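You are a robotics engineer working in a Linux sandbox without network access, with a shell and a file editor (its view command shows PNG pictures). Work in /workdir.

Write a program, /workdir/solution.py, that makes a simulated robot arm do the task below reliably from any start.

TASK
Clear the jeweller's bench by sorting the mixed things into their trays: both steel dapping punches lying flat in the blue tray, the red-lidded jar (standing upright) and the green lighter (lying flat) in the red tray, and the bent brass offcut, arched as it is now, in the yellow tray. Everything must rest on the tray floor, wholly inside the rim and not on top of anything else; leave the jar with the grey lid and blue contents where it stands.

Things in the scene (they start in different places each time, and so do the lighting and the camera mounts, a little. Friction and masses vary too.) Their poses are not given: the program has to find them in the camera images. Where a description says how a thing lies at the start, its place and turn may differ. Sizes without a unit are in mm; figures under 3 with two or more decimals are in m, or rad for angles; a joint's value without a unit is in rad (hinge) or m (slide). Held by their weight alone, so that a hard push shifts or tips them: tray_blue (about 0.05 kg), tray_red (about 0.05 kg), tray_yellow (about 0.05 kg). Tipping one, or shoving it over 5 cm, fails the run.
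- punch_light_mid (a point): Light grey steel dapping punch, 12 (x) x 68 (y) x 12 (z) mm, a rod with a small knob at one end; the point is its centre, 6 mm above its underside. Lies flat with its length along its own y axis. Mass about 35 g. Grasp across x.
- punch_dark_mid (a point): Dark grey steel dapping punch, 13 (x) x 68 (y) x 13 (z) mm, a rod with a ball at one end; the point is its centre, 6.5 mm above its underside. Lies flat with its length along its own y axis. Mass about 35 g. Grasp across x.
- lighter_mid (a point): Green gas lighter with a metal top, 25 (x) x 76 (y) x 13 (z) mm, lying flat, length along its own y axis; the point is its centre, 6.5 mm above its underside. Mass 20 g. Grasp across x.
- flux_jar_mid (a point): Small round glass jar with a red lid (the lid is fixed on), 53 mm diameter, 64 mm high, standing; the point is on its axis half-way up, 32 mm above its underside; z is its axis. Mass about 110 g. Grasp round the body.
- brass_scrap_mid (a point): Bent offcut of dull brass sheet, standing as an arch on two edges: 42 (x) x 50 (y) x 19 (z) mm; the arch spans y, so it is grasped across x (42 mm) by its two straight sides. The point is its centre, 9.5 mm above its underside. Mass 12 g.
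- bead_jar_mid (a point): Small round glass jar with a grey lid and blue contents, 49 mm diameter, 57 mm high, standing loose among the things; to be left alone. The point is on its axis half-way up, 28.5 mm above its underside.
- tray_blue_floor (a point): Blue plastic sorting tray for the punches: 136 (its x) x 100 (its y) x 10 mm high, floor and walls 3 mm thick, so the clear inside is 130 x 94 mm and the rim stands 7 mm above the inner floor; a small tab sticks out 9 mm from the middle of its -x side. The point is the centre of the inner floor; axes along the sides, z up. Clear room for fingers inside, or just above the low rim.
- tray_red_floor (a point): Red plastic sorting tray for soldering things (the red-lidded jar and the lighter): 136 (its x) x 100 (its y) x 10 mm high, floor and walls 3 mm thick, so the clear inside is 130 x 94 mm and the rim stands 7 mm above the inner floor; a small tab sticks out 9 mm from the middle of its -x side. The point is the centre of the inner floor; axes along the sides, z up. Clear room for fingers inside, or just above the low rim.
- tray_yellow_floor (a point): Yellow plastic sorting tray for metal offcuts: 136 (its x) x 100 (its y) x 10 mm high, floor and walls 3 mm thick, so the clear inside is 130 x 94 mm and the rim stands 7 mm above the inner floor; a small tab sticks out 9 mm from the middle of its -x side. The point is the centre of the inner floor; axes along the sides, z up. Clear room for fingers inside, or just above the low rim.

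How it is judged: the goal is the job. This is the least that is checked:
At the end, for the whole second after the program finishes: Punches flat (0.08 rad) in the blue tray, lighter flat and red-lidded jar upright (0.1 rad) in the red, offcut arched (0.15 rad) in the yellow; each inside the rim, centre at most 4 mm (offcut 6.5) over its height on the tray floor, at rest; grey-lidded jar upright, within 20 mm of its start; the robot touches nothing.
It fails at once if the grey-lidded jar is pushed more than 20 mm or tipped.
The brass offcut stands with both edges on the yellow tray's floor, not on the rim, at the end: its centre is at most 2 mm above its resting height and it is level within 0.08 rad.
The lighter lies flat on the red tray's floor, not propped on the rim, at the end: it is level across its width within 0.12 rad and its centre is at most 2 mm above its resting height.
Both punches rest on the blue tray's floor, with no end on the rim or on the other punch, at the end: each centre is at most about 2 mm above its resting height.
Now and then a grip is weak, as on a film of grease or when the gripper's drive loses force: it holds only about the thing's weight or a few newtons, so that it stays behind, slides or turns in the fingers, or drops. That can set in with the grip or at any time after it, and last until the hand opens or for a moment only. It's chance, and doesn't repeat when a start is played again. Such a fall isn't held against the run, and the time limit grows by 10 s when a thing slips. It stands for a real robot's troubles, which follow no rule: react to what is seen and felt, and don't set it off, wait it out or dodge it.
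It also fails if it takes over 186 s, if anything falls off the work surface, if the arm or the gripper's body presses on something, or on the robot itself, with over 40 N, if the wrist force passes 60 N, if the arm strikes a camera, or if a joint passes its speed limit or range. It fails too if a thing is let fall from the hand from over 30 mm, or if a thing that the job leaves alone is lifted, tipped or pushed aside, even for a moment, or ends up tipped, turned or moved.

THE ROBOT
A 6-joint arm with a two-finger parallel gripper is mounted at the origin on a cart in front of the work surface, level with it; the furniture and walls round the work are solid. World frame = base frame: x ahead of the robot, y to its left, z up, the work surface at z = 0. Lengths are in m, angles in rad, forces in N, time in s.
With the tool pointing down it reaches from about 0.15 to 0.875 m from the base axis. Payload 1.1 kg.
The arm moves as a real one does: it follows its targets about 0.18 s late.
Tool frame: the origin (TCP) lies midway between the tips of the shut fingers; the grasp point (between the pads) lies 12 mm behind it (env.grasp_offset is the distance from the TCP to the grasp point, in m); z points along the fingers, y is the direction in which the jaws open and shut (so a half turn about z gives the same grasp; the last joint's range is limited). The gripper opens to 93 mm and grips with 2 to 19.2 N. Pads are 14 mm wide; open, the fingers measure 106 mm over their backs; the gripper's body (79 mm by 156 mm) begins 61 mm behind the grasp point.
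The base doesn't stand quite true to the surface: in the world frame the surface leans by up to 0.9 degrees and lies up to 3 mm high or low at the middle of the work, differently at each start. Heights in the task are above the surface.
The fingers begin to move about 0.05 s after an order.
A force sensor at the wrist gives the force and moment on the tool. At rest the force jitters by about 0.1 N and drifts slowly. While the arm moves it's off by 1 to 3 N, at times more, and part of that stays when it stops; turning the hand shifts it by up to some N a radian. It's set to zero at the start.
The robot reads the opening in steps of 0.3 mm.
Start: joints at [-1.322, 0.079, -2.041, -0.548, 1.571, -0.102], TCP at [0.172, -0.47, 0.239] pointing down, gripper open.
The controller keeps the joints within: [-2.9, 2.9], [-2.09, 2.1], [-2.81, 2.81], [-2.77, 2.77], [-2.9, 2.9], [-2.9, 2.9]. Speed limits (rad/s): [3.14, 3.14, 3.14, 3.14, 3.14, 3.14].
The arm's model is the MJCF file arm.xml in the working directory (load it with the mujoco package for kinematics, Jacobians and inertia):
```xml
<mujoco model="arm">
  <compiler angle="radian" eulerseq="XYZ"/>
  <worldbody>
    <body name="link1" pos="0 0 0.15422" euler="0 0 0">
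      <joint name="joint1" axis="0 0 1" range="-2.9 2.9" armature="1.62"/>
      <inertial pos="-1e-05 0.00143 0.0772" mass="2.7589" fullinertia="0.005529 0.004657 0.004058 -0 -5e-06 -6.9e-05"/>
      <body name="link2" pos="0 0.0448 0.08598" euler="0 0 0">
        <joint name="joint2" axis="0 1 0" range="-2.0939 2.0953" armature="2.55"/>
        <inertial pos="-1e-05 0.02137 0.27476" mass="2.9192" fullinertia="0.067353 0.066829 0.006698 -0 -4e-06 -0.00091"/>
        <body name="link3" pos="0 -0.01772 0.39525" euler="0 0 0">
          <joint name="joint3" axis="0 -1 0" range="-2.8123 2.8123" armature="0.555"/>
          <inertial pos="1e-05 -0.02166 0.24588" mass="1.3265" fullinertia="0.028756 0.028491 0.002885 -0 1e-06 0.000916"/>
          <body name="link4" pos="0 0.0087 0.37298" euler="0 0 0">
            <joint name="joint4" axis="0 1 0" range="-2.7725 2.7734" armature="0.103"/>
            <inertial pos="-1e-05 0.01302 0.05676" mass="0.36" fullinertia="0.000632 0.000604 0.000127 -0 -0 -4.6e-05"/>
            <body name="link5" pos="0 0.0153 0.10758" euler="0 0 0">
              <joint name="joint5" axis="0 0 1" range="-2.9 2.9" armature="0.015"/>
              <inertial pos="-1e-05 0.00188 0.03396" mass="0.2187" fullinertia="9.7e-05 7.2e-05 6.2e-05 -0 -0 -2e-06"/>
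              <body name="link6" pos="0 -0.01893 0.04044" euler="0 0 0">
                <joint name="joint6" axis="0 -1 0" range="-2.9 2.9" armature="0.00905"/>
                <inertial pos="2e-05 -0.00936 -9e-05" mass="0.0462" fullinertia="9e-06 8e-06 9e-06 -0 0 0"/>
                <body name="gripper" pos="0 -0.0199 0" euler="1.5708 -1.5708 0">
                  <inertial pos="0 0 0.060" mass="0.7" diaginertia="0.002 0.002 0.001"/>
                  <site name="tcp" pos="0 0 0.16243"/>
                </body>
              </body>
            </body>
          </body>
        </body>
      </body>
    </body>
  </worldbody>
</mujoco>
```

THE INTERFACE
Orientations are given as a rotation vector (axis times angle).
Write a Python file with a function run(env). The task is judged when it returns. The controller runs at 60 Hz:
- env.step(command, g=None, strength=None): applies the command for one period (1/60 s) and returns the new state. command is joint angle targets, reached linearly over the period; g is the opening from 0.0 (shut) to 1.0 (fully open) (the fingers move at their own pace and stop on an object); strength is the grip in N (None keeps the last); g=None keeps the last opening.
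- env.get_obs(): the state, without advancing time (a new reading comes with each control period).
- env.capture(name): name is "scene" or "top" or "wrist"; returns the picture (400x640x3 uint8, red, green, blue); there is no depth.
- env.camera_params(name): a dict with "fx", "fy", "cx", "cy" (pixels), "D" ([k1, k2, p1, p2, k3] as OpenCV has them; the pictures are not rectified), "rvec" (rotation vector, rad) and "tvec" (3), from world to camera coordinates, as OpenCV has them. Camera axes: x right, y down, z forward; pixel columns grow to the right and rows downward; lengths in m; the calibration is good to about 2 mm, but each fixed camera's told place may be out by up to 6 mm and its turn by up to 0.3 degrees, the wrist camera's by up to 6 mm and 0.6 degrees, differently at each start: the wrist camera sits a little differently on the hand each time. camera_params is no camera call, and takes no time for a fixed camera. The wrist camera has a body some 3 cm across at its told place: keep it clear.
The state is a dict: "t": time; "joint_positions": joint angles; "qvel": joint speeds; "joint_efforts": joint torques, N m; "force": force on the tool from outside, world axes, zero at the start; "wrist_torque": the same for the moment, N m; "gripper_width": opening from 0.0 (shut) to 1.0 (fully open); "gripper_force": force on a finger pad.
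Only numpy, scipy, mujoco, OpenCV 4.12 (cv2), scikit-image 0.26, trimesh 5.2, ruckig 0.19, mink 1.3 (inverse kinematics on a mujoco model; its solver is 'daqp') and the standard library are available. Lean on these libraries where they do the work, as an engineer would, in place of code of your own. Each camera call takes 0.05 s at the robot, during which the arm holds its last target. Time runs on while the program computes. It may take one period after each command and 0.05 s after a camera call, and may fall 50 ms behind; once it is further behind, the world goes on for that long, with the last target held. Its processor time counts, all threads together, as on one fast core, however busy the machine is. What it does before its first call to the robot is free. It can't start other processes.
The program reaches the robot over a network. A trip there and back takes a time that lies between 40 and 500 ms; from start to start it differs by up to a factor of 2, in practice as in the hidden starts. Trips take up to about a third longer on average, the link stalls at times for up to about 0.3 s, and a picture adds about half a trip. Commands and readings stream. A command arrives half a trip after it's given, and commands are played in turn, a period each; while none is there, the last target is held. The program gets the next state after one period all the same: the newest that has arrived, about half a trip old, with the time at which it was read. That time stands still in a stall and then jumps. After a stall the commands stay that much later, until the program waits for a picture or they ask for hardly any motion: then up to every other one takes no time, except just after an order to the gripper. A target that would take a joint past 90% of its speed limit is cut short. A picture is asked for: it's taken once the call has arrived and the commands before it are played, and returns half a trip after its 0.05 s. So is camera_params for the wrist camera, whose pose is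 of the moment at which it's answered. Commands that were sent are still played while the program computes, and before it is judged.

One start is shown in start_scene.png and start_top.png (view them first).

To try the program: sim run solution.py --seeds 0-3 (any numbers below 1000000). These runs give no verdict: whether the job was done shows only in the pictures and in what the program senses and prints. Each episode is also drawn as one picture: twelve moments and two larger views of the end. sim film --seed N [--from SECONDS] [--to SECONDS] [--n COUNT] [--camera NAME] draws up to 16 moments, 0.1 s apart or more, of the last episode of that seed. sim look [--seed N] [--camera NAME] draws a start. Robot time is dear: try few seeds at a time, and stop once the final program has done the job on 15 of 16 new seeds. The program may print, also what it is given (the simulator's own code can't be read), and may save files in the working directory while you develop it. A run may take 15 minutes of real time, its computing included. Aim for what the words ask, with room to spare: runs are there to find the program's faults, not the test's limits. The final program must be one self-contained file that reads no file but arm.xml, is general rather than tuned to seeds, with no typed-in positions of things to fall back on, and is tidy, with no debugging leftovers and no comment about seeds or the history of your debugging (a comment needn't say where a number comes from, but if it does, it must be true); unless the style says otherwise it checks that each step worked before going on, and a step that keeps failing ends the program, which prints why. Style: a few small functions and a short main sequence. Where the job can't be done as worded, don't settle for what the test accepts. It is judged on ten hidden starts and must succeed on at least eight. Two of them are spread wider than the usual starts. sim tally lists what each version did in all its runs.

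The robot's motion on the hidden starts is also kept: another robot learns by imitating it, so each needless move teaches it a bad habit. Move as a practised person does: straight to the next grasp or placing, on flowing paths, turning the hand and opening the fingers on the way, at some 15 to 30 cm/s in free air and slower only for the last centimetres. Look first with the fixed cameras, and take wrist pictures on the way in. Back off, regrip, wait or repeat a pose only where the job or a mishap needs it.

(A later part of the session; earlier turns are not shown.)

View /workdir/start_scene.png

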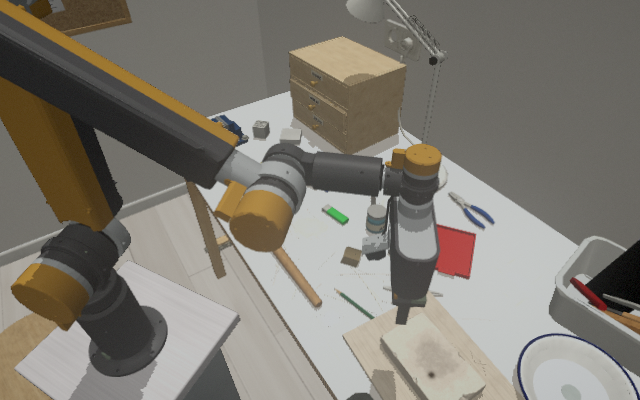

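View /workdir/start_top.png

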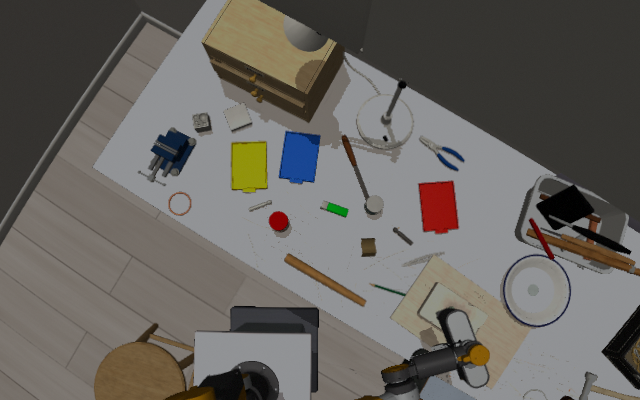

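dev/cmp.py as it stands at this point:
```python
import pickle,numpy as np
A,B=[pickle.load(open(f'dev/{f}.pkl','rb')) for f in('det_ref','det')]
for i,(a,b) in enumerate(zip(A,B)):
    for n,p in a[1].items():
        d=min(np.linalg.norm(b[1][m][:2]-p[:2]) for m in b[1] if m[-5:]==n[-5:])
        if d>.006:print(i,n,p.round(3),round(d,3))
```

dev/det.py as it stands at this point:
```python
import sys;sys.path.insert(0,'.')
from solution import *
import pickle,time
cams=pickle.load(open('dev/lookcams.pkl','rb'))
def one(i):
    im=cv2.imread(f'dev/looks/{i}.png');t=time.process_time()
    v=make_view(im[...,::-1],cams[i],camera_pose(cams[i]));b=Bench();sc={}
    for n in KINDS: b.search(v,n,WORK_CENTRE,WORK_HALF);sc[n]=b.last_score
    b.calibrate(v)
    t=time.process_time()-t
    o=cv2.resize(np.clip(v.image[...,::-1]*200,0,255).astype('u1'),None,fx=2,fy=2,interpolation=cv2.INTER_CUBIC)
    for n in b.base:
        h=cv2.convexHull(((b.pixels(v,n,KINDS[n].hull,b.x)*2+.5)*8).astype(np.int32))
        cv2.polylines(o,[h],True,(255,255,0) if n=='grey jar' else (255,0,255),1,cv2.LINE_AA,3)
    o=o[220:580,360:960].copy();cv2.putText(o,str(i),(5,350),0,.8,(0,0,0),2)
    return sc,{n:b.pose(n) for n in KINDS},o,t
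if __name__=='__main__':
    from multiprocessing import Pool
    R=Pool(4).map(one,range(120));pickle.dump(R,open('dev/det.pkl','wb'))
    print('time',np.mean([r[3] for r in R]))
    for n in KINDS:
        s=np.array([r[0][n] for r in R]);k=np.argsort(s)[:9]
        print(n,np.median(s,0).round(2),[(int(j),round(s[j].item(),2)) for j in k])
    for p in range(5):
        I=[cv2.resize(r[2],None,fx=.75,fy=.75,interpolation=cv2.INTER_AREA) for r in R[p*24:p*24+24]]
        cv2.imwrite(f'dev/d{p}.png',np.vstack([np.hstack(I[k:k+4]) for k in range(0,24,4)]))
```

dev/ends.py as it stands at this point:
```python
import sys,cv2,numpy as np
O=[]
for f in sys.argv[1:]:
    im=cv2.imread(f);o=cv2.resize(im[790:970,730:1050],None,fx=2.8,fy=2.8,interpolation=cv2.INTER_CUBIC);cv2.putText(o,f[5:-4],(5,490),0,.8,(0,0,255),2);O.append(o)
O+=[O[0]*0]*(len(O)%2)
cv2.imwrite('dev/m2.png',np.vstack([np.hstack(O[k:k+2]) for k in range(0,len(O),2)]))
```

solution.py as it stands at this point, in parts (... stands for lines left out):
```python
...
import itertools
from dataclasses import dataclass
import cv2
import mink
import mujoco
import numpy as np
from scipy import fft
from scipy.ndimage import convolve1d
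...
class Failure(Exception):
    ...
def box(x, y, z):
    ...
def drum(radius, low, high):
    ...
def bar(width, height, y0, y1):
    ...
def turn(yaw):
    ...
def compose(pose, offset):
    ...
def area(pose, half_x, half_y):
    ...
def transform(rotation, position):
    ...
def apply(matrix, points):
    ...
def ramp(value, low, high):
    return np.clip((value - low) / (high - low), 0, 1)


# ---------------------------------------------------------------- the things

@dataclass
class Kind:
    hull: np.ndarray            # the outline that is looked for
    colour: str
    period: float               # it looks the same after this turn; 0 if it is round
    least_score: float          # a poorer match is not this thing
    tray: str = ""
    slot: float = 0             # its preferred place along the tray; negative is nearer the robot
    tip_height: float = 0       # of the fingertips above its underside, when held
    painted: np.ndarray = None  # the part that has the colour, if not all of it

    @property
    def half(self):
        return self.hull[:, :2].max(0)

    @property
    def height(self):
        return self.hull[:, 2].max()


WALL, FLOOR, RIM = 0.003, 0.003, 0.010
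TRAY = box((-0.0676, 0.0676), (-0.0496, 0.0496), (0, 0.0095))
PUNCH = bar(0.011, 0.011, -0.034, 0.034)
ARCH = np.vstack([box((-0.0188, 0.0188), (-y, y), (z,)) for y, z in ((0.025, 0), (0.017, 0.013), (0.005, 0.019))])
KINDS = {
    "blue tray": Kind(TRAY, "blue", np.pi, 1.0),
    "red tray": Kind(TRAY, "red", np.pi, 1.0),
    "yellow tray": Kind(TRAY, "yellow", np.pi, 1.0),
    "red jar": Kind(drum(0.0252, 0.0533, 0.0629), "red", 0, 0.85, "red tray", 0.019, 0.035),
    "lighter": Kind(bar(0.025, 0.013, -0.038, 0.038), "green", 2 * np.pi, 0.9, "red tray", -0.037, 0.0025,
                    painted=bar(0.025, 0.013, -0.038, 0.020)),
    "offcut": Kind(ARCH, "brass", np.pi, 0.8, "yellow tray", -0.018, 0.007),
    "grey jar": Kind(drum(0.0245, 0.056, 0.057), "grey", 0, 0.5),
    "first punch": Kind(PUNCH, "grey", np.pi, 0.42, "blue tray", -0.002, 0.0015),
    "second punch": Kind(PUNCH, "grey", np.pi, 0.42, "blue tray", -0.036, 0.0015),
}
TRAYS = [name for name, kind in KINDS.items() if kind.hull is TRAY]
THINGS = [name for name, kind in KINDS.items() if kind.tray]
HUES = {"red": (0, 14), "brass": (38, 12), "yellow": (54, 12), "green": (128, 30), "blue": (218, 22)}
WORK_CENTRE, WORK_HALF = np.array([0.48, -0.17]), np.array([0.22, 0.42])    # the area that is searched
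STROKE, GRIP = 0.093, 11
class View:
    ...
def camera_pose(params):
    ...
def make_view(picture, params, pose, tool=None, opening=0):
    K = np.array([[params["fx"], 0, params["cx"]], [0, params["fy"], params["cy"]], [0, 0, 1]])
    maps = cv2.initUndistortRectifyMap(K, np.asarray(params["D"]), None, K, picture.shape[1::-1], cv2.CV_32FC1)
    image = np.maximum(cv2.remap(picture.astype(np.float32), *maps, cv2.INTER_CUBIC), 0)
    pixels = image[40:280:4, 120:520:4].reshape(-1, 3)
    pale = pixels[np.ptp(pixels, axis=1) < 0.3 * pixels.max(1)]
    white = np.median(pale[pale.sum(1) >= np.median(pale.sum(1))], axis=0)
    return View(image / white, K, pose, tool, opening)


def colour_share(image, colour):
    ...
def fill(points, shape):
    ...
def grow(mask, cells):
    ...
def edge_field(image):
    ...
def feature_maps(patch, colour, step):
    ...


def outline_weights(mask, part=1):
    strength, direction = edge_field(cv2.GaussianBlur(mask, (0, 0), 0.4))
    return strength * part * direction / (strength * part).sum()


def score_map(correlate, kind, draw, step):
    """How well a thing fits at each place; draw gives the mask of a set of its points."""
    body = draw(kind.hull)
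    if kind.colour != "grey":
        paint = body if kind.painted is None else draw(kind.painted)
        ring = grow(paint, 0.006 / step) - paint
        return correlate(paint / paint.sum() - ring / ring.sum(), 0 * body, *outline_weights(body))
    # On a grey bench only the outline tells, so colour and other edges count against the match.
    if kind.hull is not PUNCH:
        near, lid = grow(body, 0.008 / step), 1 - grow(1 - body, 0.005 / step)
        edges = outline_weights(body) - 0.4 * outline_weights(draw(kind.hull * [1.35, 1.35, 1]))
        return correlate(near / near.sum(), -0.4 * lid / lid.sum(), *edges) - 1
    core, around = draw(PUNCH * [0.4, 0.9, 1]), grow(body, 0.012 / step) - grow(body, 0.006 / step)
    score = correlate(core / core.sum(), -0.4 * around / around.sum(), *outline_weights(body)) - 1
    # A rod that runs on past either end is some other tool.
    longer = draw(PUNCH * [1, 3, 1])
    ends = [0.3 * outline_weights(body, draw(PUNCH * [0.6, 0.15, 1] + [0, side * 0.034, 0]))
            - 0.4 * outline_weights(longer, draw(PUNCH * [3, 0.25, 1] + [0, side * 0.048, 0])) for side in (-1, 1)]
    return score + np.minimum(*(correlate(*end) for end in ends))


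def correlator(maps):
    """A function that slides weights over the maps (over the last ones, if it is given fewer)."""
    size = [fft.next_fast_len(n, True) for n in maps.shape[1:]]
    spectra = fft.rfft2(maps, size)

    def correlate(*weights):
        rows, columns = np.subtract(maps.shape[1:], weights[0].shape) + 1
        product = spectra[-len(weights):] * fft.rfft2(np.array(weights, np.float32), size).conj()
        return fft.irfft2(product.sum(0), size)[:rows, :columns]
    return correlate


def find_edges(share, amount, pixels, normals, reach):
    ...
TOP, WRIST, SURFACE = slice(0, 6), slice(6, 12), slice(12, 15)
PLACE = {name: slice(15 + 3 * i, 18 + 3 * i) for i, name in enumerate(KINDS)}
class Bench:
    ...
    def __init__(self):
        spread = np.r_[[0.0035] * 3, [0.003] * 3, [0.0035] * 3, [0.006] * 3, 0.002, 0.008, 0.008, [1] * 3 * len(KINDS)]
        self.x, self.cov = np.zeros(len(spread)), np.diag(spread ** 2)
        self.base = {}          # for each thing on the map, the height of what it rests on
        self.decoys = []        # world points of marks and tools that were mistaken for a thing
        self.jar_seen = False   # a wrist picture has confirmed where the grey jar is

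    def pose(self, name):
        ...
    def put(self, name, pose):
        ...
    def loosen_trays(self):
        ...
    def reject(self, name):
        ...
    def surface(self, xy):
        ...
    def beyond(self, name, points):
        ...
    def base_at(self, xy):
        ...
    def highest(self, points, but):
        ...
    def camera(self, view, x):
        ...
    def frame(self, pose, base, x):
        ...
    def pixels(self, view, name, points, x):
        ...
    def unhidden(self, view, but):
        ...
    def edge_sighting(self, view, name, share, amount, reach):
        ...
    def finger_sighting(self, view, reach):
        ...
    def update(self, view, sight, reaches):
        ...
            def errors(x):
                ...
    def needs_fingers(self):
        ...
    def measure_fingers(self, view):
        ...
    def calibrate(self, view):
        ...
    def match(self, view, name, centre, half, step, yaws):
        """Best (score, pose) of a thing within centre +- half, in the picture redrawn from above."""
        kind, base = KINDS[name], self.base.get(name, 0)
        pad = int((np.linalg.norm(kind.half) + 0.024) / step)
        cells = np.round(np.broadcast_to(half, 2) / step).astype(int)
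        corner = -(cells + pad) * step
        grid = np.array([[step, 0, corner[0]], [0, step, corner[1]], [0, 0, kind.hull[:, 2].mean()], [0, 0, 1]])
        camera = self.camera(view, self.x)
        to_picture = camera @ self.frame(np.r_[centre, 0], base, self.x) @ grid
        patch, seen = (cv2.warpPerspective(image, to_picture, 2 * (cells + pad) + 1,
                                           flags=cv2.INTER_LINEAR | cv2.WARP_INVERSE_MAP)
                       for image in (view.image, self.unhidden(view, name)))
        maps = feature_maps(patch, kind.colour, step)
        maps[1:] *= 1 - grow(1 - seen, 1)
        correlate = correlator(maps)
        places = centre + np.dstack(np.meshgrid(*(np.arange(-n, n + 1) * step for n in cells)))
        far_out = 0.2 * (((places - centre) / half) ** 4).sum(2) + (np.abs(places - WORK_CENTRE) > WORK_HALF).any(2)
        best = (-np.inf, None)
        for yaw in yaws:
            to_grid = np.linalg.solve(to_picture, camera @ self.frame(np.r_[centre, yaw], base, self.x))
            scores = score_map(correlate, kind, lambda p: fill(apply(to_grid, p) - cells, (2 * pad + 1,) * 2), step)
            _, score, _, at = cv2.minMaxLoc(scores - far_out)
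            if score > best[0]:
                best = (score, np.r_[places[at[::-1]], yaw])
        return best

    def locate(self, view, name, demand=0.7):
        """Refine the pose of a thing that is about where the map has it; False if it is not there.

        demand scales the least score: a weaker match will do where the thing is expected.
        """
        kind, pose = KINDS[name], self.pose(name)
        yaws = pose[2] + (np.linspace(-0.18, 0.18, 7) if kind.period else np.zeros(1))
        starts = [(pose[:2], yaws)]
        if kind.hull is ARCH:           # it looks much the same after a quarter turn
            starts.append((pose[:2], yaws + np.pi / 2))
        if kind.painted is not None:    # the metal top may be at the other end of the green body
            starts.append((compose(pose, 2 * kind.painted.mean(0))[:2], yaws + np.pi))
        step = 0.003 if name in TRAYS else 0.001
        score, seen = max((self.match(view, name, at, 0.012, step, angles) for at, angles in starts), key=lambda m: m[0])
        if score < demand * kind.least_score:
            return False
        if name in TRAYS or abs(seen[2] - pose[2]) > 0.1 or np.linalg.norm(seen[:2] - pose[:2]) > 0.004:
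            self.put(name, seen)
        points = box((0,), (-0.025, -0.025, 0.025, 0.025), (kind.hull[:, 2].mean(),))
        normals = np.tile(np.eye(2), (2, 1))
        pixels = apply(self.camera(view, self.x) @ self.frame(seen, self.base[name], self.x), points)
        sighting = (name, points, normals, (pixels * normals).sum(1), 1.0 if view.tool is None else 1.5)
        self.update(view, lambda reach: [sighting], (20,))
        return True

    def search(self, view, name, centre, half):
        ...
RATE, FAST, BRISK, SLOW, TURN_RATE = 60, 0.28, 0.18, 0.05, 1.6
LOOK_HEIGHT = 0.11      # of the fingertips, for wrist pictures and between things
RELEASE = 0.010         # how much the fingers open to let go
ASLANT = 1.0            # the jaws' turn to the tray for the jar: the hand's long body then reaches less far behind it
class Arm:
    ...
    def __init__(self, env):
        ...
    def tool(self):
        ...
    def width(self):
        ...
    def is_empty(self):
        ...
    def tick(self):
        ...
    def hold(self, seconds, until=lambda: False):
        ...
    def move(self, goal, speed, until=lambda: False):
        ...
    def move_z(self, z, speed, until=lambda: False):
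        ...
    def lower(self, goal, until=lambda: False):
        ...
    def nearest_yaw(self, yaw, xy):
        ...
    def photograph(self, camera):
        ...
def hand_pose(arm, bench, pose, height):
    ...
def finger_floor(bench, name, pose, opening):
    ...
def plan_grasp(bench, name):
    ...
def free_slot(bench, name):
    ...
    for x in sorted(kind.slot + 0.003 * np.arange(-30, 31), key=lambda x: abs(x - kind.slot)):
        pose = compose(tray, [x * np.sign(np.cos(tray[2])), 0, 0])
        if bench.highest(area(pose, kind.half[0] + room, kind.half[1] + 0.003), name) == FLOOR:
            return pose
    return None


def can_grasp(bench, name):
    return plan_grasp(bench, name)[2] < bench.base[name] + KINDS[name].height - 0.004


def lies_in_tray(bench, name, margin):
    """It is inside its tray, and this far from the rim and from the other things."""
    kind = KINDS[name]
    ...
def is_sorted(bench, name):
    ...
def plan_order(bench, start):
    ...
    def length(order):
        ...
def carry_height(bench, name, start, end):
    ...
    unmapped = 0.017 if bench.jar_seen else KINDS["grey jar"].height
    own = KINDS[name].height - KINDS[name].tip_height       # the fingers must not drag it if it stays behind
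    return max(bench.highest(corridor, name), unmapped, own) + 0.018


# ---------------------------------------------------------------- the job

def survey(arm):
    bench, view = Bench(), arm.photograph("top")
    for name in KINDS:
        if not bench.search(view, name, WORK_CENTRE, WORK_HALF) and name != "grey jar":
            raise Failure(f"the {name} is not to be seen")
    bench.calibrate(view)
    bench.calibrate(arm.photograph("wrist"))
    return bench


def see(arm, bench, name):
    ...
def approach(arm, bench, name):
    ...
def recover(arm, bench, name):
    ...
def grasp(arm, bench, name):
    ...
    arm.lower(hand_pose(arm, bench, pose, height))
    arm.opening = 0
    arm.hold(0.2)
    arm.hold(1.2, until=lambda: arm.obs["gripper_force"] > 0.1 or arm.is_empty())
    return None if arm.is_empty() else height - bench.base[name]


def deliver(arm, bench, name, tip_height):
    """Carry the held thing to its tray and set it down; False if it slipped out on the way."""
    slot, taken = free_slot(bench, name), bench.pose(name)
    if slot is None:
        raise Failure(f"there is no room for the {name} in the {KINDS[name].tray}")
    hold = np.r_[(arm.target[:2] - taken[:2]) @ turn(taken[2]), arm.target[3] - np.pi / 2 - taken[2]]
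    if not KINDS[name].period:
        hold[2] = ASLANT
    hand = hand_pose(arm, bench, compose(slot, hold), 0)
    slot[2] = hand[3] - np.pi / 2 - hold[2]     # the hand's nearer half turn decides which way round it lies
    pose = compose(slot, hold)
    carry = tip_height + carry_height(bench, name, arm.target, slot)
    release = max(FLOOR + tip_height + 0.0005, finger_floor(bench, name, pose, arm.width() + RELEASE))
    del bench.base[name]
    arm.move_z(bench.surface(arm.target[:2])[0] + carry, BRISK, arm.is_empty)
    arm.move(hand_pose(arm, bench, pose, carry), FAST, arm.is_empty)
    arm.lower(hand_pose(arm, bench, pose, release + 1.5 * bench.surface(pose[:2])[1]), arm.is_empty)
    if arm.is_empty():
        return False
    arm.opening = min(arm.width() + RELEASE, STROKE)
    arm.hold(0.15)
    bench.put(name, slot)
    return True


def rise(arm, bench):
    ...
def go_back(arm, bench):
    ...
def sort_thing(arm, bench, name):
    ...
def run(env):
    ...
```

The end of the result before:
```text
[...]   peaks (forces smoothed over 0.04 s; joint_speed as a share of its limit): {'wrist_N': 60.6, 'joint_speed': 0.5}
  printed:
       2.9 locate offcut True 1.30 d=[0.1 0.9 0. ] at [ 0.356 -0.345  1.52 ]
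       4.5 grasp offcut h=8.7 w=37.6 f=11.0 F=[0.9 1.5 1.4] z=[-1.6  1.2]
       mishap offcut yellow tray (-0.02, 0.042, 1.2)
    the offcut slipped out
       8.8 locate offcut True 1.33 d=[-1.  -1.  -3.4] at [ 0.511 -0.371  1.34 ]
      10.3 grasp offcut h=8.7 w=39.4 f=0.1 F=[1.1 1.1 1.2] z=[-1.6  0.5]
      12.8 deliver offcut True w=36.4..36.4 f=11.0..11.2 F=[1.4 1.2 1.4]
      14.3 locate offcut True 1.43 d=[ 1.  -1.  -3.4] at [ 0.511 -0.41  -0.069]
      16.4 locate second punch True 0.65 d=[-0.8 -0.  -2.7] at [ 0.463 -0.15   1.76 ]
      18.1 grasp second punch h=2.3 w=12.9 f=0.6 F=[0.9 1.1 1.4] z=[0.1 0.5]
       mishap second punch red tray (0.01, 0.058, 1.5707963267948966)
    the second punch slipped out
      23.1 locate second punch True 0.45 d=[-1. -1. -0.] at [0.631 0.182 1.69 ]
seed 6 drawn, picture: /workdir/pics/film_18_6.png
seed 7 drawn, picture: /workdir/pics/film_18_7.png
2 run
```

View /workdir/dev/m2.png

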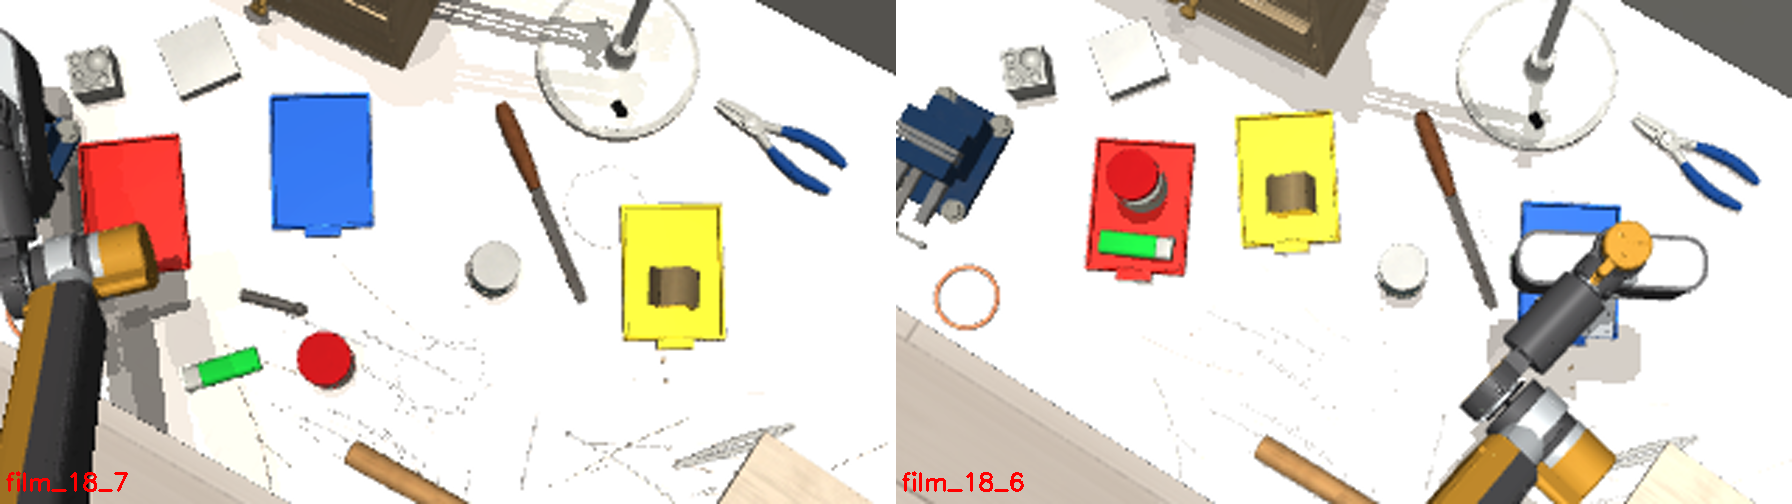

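```bash
cd /workdir; python - <<'E'
s=open('solution.py').read()
def rep(a,b):
    global s
    assert s.count(a)==1,(a,s.count(a));s=s.replace(a,b)
a=s.index("def score_map");b=s.index("def correlator")
s=s[:a]+'''# Each score function maps how well a thing fits at each place; draw gives the mask of a set of its points.

def score_painted(correlate, kind, draw, step):
    """Its colour inside but not just outside, and edges along its outline."""
    body = draw(kind.hull)
    paint = body if kind.painted is None else draw(kind.painted)
    ring = grow(paint, 0.006 / step) - paint
    return correlate(paint / paint.sum() - ring / ring.sum(), 0 * body, *outline_weights(body))


def score_grey_lid(correlate, kind, draw, step):
    """A plain grey disc, with edges along its outline but not on a wider circle."""
    body = draw(kind.hull)
    near, inner = grow(body, 0.008 / step), 1 - grow(1 - body, 0.005 / step)
    edges = outline_weights(body) - 0.4 * outline_weights(draw(kind.hull * [1.35, 1.35, 1]))
    return correlate(near / near.sum(), -0.4 * inner / inner.sum(), *edges) - 1


def score_punch(correlate, kind, draw, step):
    """A grey rod in quiet surroundings that stops at both ends; one that runs on is some other tool."""
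    body, core, longer = (draw(kind.hull * scale) for scale in ([1, 1, 1], [0.4, 0.9, 1], [1, 3, 1]))
    around = grow(body, 0.012 / step) - grow(body, 0.006 / step)
    score = correlate(core / core.sum(), -0.4 * around / around.sum(), *outline_weights(body)) - 1
    ends = [0.3 * outline_weights(body, draw(kind.hull * [0.6, 0.15, 1] + [0, side * 0.034, 0]))
            - 0.4 * outline_weights(longer, draw(kind.hull * [3, 0.25, 1] + [0, side * 0.048, 0])) for side in (-1, 1)]
    return score + np.minimum(*(correlate(*end) for end in ends))


'''+s[b:]
rep('''        best = (-np.inf, None)
''','''        score_map = score_punch if kind.hull is PUNCH else score_grey_lid if kind.colour == "grey" else score_painted
        best = (-np.inf, None)
''')
rep('''        score, seen = max((self.match(view, name, at, 0.012, step, angles) for at, angles in starts), key=lambda m: m[0])
''','''        matches = [self.match(view, name, at, 0.012, step, angles) for at, angles in starts]
        score, seen = max(matches, key=lambda match: match[0])
''')
rep('''    pale = pixels[np.ptp(pixels, axis=1) < 0.3 * pixels.max(1)]
''','''    saturation = np.ptp(pixels, axis=1) / (pixels.max(1) + 1)
    pale = pixels[saturation <= max(0.3, np.median(saturation))]
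''')
rep('"red", 0, 0.85,','"red", 0, 0.7,')
rep("WALL, FLOOR, RIM = 0.003, 0.003, 0.010\n","WALL, FLOOR = 0.003, 0.003\n# The outlines are as they show in the pictures; some lie a little inside the things' overall sizes.\n")
rep('''        spread = np.r_[[0.0035] * 3, [0.003] * 3, [0.0035] * 3, [0.006] * 3, 0.002, 0.008, 0.008, [1] * 3 * len(KINDS)]
''','''        spread = np.r_[[0.0035] * 3, [0.003] * 3,       # top camera: shift, turn
                       [0.0035] * 3, [0.006] * 3,       # wrist camera: shift, turn
                       0.002, 0.008, 0.008,             # surface: height, slopes
                       [1] * 3 * len(KINDS)]
''')
a=s.index("def deliver");b=s.index("    del bench.base[name]\n    arm.move_z")
s=s[:a]+'''def deliver(arm, bench, name, tip_height):
    """Carry the held thing to its tray and set it down; False if it slipped out on the way."""
    slot, pose = plan_release(arm, bench, name)
    carry = tip_height + carry_height(bench, name, arm.target, slot)
    release = max(FLOOR + tip_height + 0.0005, finger_floor(bench, name, pose, arm.width() + RELEASE))
'''+s[b:]
rep('''def can_grasp(bench, name):
''','''def plan_release(arm, bench, name):
    """For a thing just grasped: the pose it will have in its tray, and the pose of the grasp there."""
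    slot, taken = free_slot(bench, name), bench.pose(name)
    if slot is None:
        raise Failure(f"there is no room for the {name} in the {KINDS[name].tray}")
    twist = arm.target[3] - np.pi / 2 - taken[2] if KINDS[name].period else ASLANT
    offset = np.r_[(arm.target[:2] - taken[:2]) @ turn(taken[2]), twist]
    slot[2] = hand_pose(arm, bench, compose(slot, offset), 0)[3] - np.pi / 2 - twist    # whichever way turns less
    return slot, compose(slot, offset)


def can_grasp(bench, name):
''')
rep('''def survey(arm):
''','''def survey(arm):
    """Map the bench from the start pose."""
''')
open('solution.py','w').write(s)
E
awk 'length>120' solution.py; grep -n RIM solution.py; wc -l solution.py; sed -n '/def unhidden/,/def photograph/p' solution.py; sed -i 's/sc\[n\]=b.last_score/sc[n]=float(n in b.base)/' dev/det.py; OMP_NUM_THREADS=1 python dev/det.py | head -1; python dev/cmp.py
```

```bash
cd /workdir; sim run solution.py --seeds 1000-1003; cat > dev/ends.py <<'E'
import sys,cv2,numpy as np
O=[]
for f in sorted(sys.argv[1:]):
    im=cv2.imread(f);o=np.hstack([cv2.resize(im[790:970,730:1050],None,fx=2.5,fy=2.5,interpolation=cv2.INTER_CUBIC),cv2.resize(im[740:980,150:430],(525,450),interpolation=cv2.INTER_CUBIC)]);cv2.putText(o,f[5:-4],(5,440),0,.8,(0,0,255),2);O.append(o)
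cv2.imwrite('dev/m2.png',np.vstack(O))
E
python dev/ends.py $(ls -t pics/film_* | head -4)
```

View /workdir/dev/m2.png

```text
801 solution.py
    def unhidden(self, view, but):
        """Mask of the pixels that show neither the hand, a decoy nor another of the loose things."""
        parts = [(name, KINDS[name].hull * [1.2, 1.1, 1]) for name in self.base.keys() - {but, *TRAYS}]
        parts += [("world", points) for points in self.decoys]
        if view.tool is not None:
            gap = view.opening / 2
            finger = np.vstack([box((-0.01, 0.01), (gap - 0.002, gap + 0.009), (0.002,)),
                                box((-0.017, 0.017), (gap - 0.002, gap + 0.022), (-0.075,))])
            body = box((-0.02, 0.016), (-0.09, 0.09), (-0.07, -0.12))
            parts += [("hand", part) for part in (finger, finger * [1, -1, 1], body)]
        mask = np.ones(view.image.shape[:2], np.float32)
        for name, points in parts:
            corners = self.pixels(view, name, points, self.x)
            if name == "hand" or np.abs(corners).max() < 1000:
                cv2.fillConvexPoly(mask, cv2.convexHull(corners.round().astype(np.int32)), 0)
        return mask

    # Sightings are (name, points in its frame, image normals, seen offsets along them, error in pixels).

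    def edge_sighting(self, view, name, share, amount, reach):
        """Where the outline of a tray or of the red lid is seen."""
        hull = KINDS[name].hull
        corners = self.pixels(view, name, hull, self.x)
        if np.abs(corners).max() > 1500:
            return name, hull[:0], corners[:0], np.zeros(0), 1
        start = cv2.convexHull(corners.astype(np.float32), returnPoints=False)[:, 0]
        points, normals = [], []
        for a, b in zip(start, np.roll(start, -1)):
            along = corners[b] - corners[a]
            count = max(1, int(np.linalg.norm(along) / 6))
            points += [hull[a] + (i + 0.5) / count * (hull[b] - hull[a]) for i in range(count)]
            normals += [np.array([along[1], -along[0]]) / np.linalg.norm(along)] * count
        points, normals = np.array(points), np.array(normals)
        pixels = self.pixels(view, name, points, self.x)
        offsets = (pixels * normals).sum(1) + find_edges(share, amount, pixels, normals, reach)
        keep = np.isfinite(offsets) & ((np.abs(points[:, 1]) > 0.026) | (name not in TRAYS))    # not the tab
        return name, points[keep], normals[keep], offsets[keep], 1.0

    def finger_sighting(self, view, reach):
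        """Where the tips of the black finger pads are seen; they tie the camera to the hand."""
        gap, tip = view.opening / 2 - 0.0003, -0.0023     # the pads end a little short of the TCP
        points = np.vstack([box(np.linspace(-0.003, 0.003, 5), (-gap, gap), (tip,)),
                            box((0.0068,), (-gap - 0.001, -gap - 0.0015, gap + 0.001, gap + 0.0015), (tip,))])
        normals = np.array([(0, -1) if x > 0.005 else (-np.sign(y), 0) for x, y, _ in points])
        pixels = self.pixels(view, "hand", points, self.x)
        light = view.image.max(2)
        dark = -2 * np.log(np.clip(light, 0.09, 0.6))
        offsets = (pixels * normals).sum(1) + find_edges(dark, -light, pixels, normals, reach)
        keep = np.isfinite(offsets)
        return "hand", points[keep], normals[keep], offsets[keep], 0.6

    def update(self, view, sight, reaches):
        """Iterated, robust filter step; sight(reach) gives the sightings for the present estimate."""
        prior, information = self.x.copy(), np.linalg.inv(self.cov)
        for reach in reaches:
            sightings = [s for s in sight(reach) if len(s[1])]
            if not sightings:
                return

            def errors(x):
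                return np.concatenate([((self.pixels(view, name, points, x) * normals).sum(1) - offsets) / error
                                       for name, points, normals, offsets, error in sightings])
            r = errors(self.x)
            J = np.array([errors(self.x + e) - r for e in 1e-6 * np.eye(len(prior))]).T / 1e-6
            change = np.zeros(len(prior))
            for scale in np.geomspace(reach, reach / 5, 8):
                weighted = J.T / (1 + ((r + J @ change) / scale) ** 2)
                total = information + weighted @ J
                change = np.linalg.solve(total, information @ (prior - self.x) - weighted @ r)
            self.x += change
        self.cov = np.linalg.inv(total)

    def needs_fingers(self):
        """The wrist camera's height above the fingertips is still to be measured."""
        return self.cov[WRIST, WRIST][2, 2] > 0.0007 ** 2

    def measure_fingers(self, view):
        """Tie the wrist camera to the wide open fingers, if all of their tips' edges show and agree."""
        before = self.x.copy(), self.cov
        self.update(view, lambda reach: [self.finger_sighting(view, reach)], (18, 6, 3))
        _, points, normals, offsets, _ = self.finger_sighting(view, 3)
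        misses = (self.pixels(view, "hand", points, self.x) * normals).sum(1) - offsets
        if (np.abs(misses) < 0.7).sum() < 13 or np.abs(self.x[WRIST][:3]).max() > 0.009:
            self.x, self.cov = before

    def calibrate(self, view):
        """Fit the cameras, the surface, the trays and the red lid to a picture."""
        if self.needs_fingers() and view.opening > 0.95 * STROKE:
            self.measure_fingers(view)
        names = [name for name in (*TRAYS, "red jar") if self.base.get(name) == 0]
        shares = {name: np.where(self.unhidden(view, name) > 0, colour_share(view.image, KINDS[name].colour), np.nan)
                  for name in names}
        chroma = view.image.max(2) - view.image.min(2)
        self.update(view, lambda reach: [self.edge_sighting(view, n, shares[n], chroma, reach) for n in names],
                    (5, 3) if view.tool is None else (24, 8, 3))

    def match(self, view, name, centre, half, step, yaws):
        """Best (score, pose) of a thing within centre +- half, in the picture redrawn from above."""
        kind, base = KINDS[name], self.base.get(name, 0)
        pad = int((np.linalg.norm(kind.half) + 0.024) / step)
        cells = np.round(np.broadcast_to(half, 2) / step).astype(int)
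        corner = -(cells + pad) * step
        grid = np.array([[step, 0, corner[0]], [0, step, corner[1]], [0, 0, kind.hull[:, 2].mean()], [0, 0, 1]])
        camera = self.camera(view, self.x)
        to_picture = camera @ self.frame(np.r_[centre, 0], base, self.x) @ grid
        patch, seen = (cv2.warpPerspective(image, to_picture, 2 * (cells + pad) + 1,
                                           flags=cv2.INTER_LINEAR | cv2.WARP_INVERSE_MAP)
                       for image in (view.image, self.unhidden(view, name)))
        maps = feature_maps(patch, kind.colour, step)
        maps[1:] *= 1 - grow(1 - seen, 1)
        correlate = correlator(maps)
        places = centre + np.dstack(np.meshgrid(*(np.arange(-n, n + 1) * step for n in cells)))
        far_out = 0.2 * (((places - centre) / half) ** 4).sum(2) + (np.abs(places - WORK_CENTRE) > WORK_HALF).any(2)
        score_map = score_punch if kind.hull is PUNCH else score_grey_lid if kind.colour == "grey" else score_painted
        best = (-np.inf, None)
        for yaw in yaws:
            to_grid = np.linalg.solve(to_picture, camera @ self.frame(np.r_[centre, yaw], base, self.x))
            scores = score_map(correlate, kind, lambda p: fill(apply(to_grid, p) - cells, (2 * pad + 1,) * 2), step)
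            _, score, _, at = cv2.minMaxLoc(scores - far_out)
            if score > best[0]:
                best = (score, np.r_[places[at[::-1]], yaw])
        return best

    def locate(self, view, name, demand=0.7):
        """Refine the pose of a thing that is about where the map has it; False if it is not there.

        demand scales the least score: a weaker match will do where the thing is expected.
        """
        kind, pose = KINDS[name], self.pose(name)
        yaws = pose[2] + (np.linspace(-0.18, 0.18, 7) if kind.period else np.zeros(1))
        starts = [(pose[:2], yaws)]
        if kind.hull is ARCH:           # it looks much the same after a quarter turn
            starts.append((pose[:2], yaws + np.pi / 2))
        if kind.painted is not None:    # the metal top may be at the other end of the green body
            starts.append((compose(pose, 2 * kind.painted.mean(0))[:2], yaws + np.pi))
        step = 0.003 if name in TRAYS else 0.001
        matches = [self.match(view, name, at, 0.012, step, angles) for at, angles in starts]
        score, seen = max(matches, key=lambda match: match[0])
        if score < demand * kind.least_score:
            return False
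        if name in TRAYS or abs(seen[2] - pose[2]) > 0.1 or np.linalg.norm(seen[:2] - pose[:2]) > 0.004:
            self.put(name, seen)
        points = box((0,), (-0.025, -0.025, 0.025, 0.025), (kind.hull[:, 2].mean(),))
        normals = np.tile(np.eye(2), (2, 1))
        pixels = apply(self.camera(view, self.x) @ self.frame(seen, self.base[name], self.x), points)
        sighting = (name, points, normals, (pixels * normals).sum(1), 1.0 if view.tool is None else 1.5)
        self.update(view, lambda reach: [sighting], (20,))
        return True

    def search(self, view, name, centre, half):
        """Look for a thing at any turn within centre +- half; True if it was found."""
        kind = KINDS[name]
        step, yaw_step = 0.008 if name in TRAYS else 0.004, 0.35
        if kind.colour == "grey":
            step, yaw_step = (0.0025, 0.175) if view.tool is None else (0.0015, 0.13)
        self.put(name, self.match(view, name, centre, half, step, np.arange(0, kind.period or yaw_step, yaw_step))[1])
        if self.locate(view, name, 0.5 if view.tool is None else 1):    # a wrist picture will check the top one
            return True
        del self.base[name]
        return False


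# ---------------------------------------------------------------- the arm

RATE, FAST, BRISK, SLOW, TURN_RATE = 60, 0.28, 0.18, 0.05, 1.6
LOOK_HEIGHT = 0.11      # of the fingertips, for wrist pictures and between things
RELEASE = 0.010         # how much the fingers open to let go
ASLANT = 1.0            # the jaws' turn to the tray for the jar: the hand's long body then reaches less far behind it


class Arm:
    """Follows straight legs, blended into a flowing path by a half-second window."""

    def __init__(self, env):
        model = mujoco.MjModel.from_xml_path("arm.xml")
        self.env, self.obs = env, env.get_obs()
        self.commanded = mink.Configuration(model, self.obs["joint_positions"])
        self.measured = mink.Configuration(model)
        self.task = mink.FrameTask("tcp", "site", position_cost=1, orientation_cost=1)
        tool = self.tool()
        self.target = np.r_[tool[:3, 3], np.arctan2(tool[1, 0], tool[0, 0])]
        self.home = self.target.copy()
        window = np.hanning(RATE // 2)
        self.weights = (window - 0.1 * RATE * np.gradient(window)) / window.sum()   # with a lead against the lag
        self.recent = np.tile(self.target, (len(window), 1))
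        self.opening = STROKE
        self.params = {name: env.camera_params(name) for name in ("top", "wrist")}
        self.mount = np.linalg.inv(tool) @ camera_pose(self.params["wrist"])

    def tool(self):
        self.measured.update(self.obs["joint_positions"])
        return self.measured.get_transform_frame_to_world("tcp", "site").as_matrix()

    def width(self):
        return self.obs["gripper_width"] * STROKE

    def is_empty(self):
        return self.width() < 0.004

    def tick(self):
        self.recent = np.vstack([self.recent[1:], self.target])
        *position, yaw = self.weights @ self.recent
        down = mink.SO3.from_z_radians(yaw) @ mink.SO3.from_x_radians(np.pi)
        self.task.set_target(mink.SE3.from_rotation_and_translation(down, np.array(position)))
        for _ in range(2):
            self.commanded.integrate_inplace(mink.solve_ik(self.commanded, [self.task], 1, "daqp", damping=1e-9), 1)
        self.obs = self.env.step(self.commanded.q, self.opening / STROKE, GRIP)

    def hold(self, seconds, until=lambda: False):
        for _ in range(round(seconds * RATE)):
            if until():
                return
            self.tick()

    def move(self, goal, speed, until=lambda: False):
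        """Run one leg, without stopping at its end."""
        change = goal - self.target
        seconds = max(np.linalg.norm(change[:3]) / speed, abs(change[3]) / TURN_RATE)
        for pose in np.linspace(self.target, goal, int(seconds * RATE) + 2)[1:]:
            if until():
                return
            self.target = pose
            self.tick()

    def move_z(self, z, speed, until=lambda: False):
        self.move(np.r_[self.target[:2], z, self.target[3]], speed, until)

    def lower(self, goal, until=lambda: False):
        """Come down to a pose, slowly over the last part, and stop there."""
        self.move(goal + [0, 0, 0.015, 0], BRISK, until)
        self.move(goal, SLOW, until)
        self.hold(0.45, until)

    def nearest_yaw(self, yaw, xy):
        """Of the hand's yaws that are the same grasp, the nearest that leaves the wrist room."""
        options = [a for a in yaw + np.pi * np.arange(-4, 5) if abs(a - np.arctan2(xy[1], xy[0])) < 2.2]
        return min(options, key=lambda a: abs(a - self.target[3]))

    def photograph(self, camera):
time 1.3196828505083331
67 second punch [ 0.44  -0.079  2.8  ] 0.006
```

```text
seed 1000: ran (39.58 s, 1.23 s of it while the program computed)
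  peaks (forces smoothed over 0.04 s; joint_speed as a share of its limit): {'wrist_N': 1.75, 'joint_speed': 0.44}
  printed:
    all sorted
seed 1001: ran (43.92 s, 1.55 s of it while the program computed)
  peaks (forces smoothed over 0.04 s; joint_speed as a share of its limit): {'wrist_N': 1.77, 'joint_speed': 0.62}
  printed:
    the second punch slipped out
    all sorted
seed 1002: ran (40.4 s, 1.36 s of it while the program computed)
  peaks (forces smoothed over 0.04 s; joint_speed as a share of its limit): {'wrist_N': 2.06, 'joint_speed': 0.63}
  printed:
    all sorted
seed 1003: ran (41.09 s, 1.25 s of it while the program computed)
  peaks (forces smoothed over 0.04 s; joint_speed as a share of its limit): {'wrist_N': 1.79, 'joint_speed': 0.59}
  printed:
    all sorted
seed 1000 drawn, picture: /workdir/pics/film_22_1000.png
seed 1001 drawn, picture: /workdir/pics/film_22_1001.png
seed 1002 drawn, picture: /workdir/pics/film_22_1002.png
seed 1003 drawn, picture: /workdir/pics/film_22_1003.png
4 run
```

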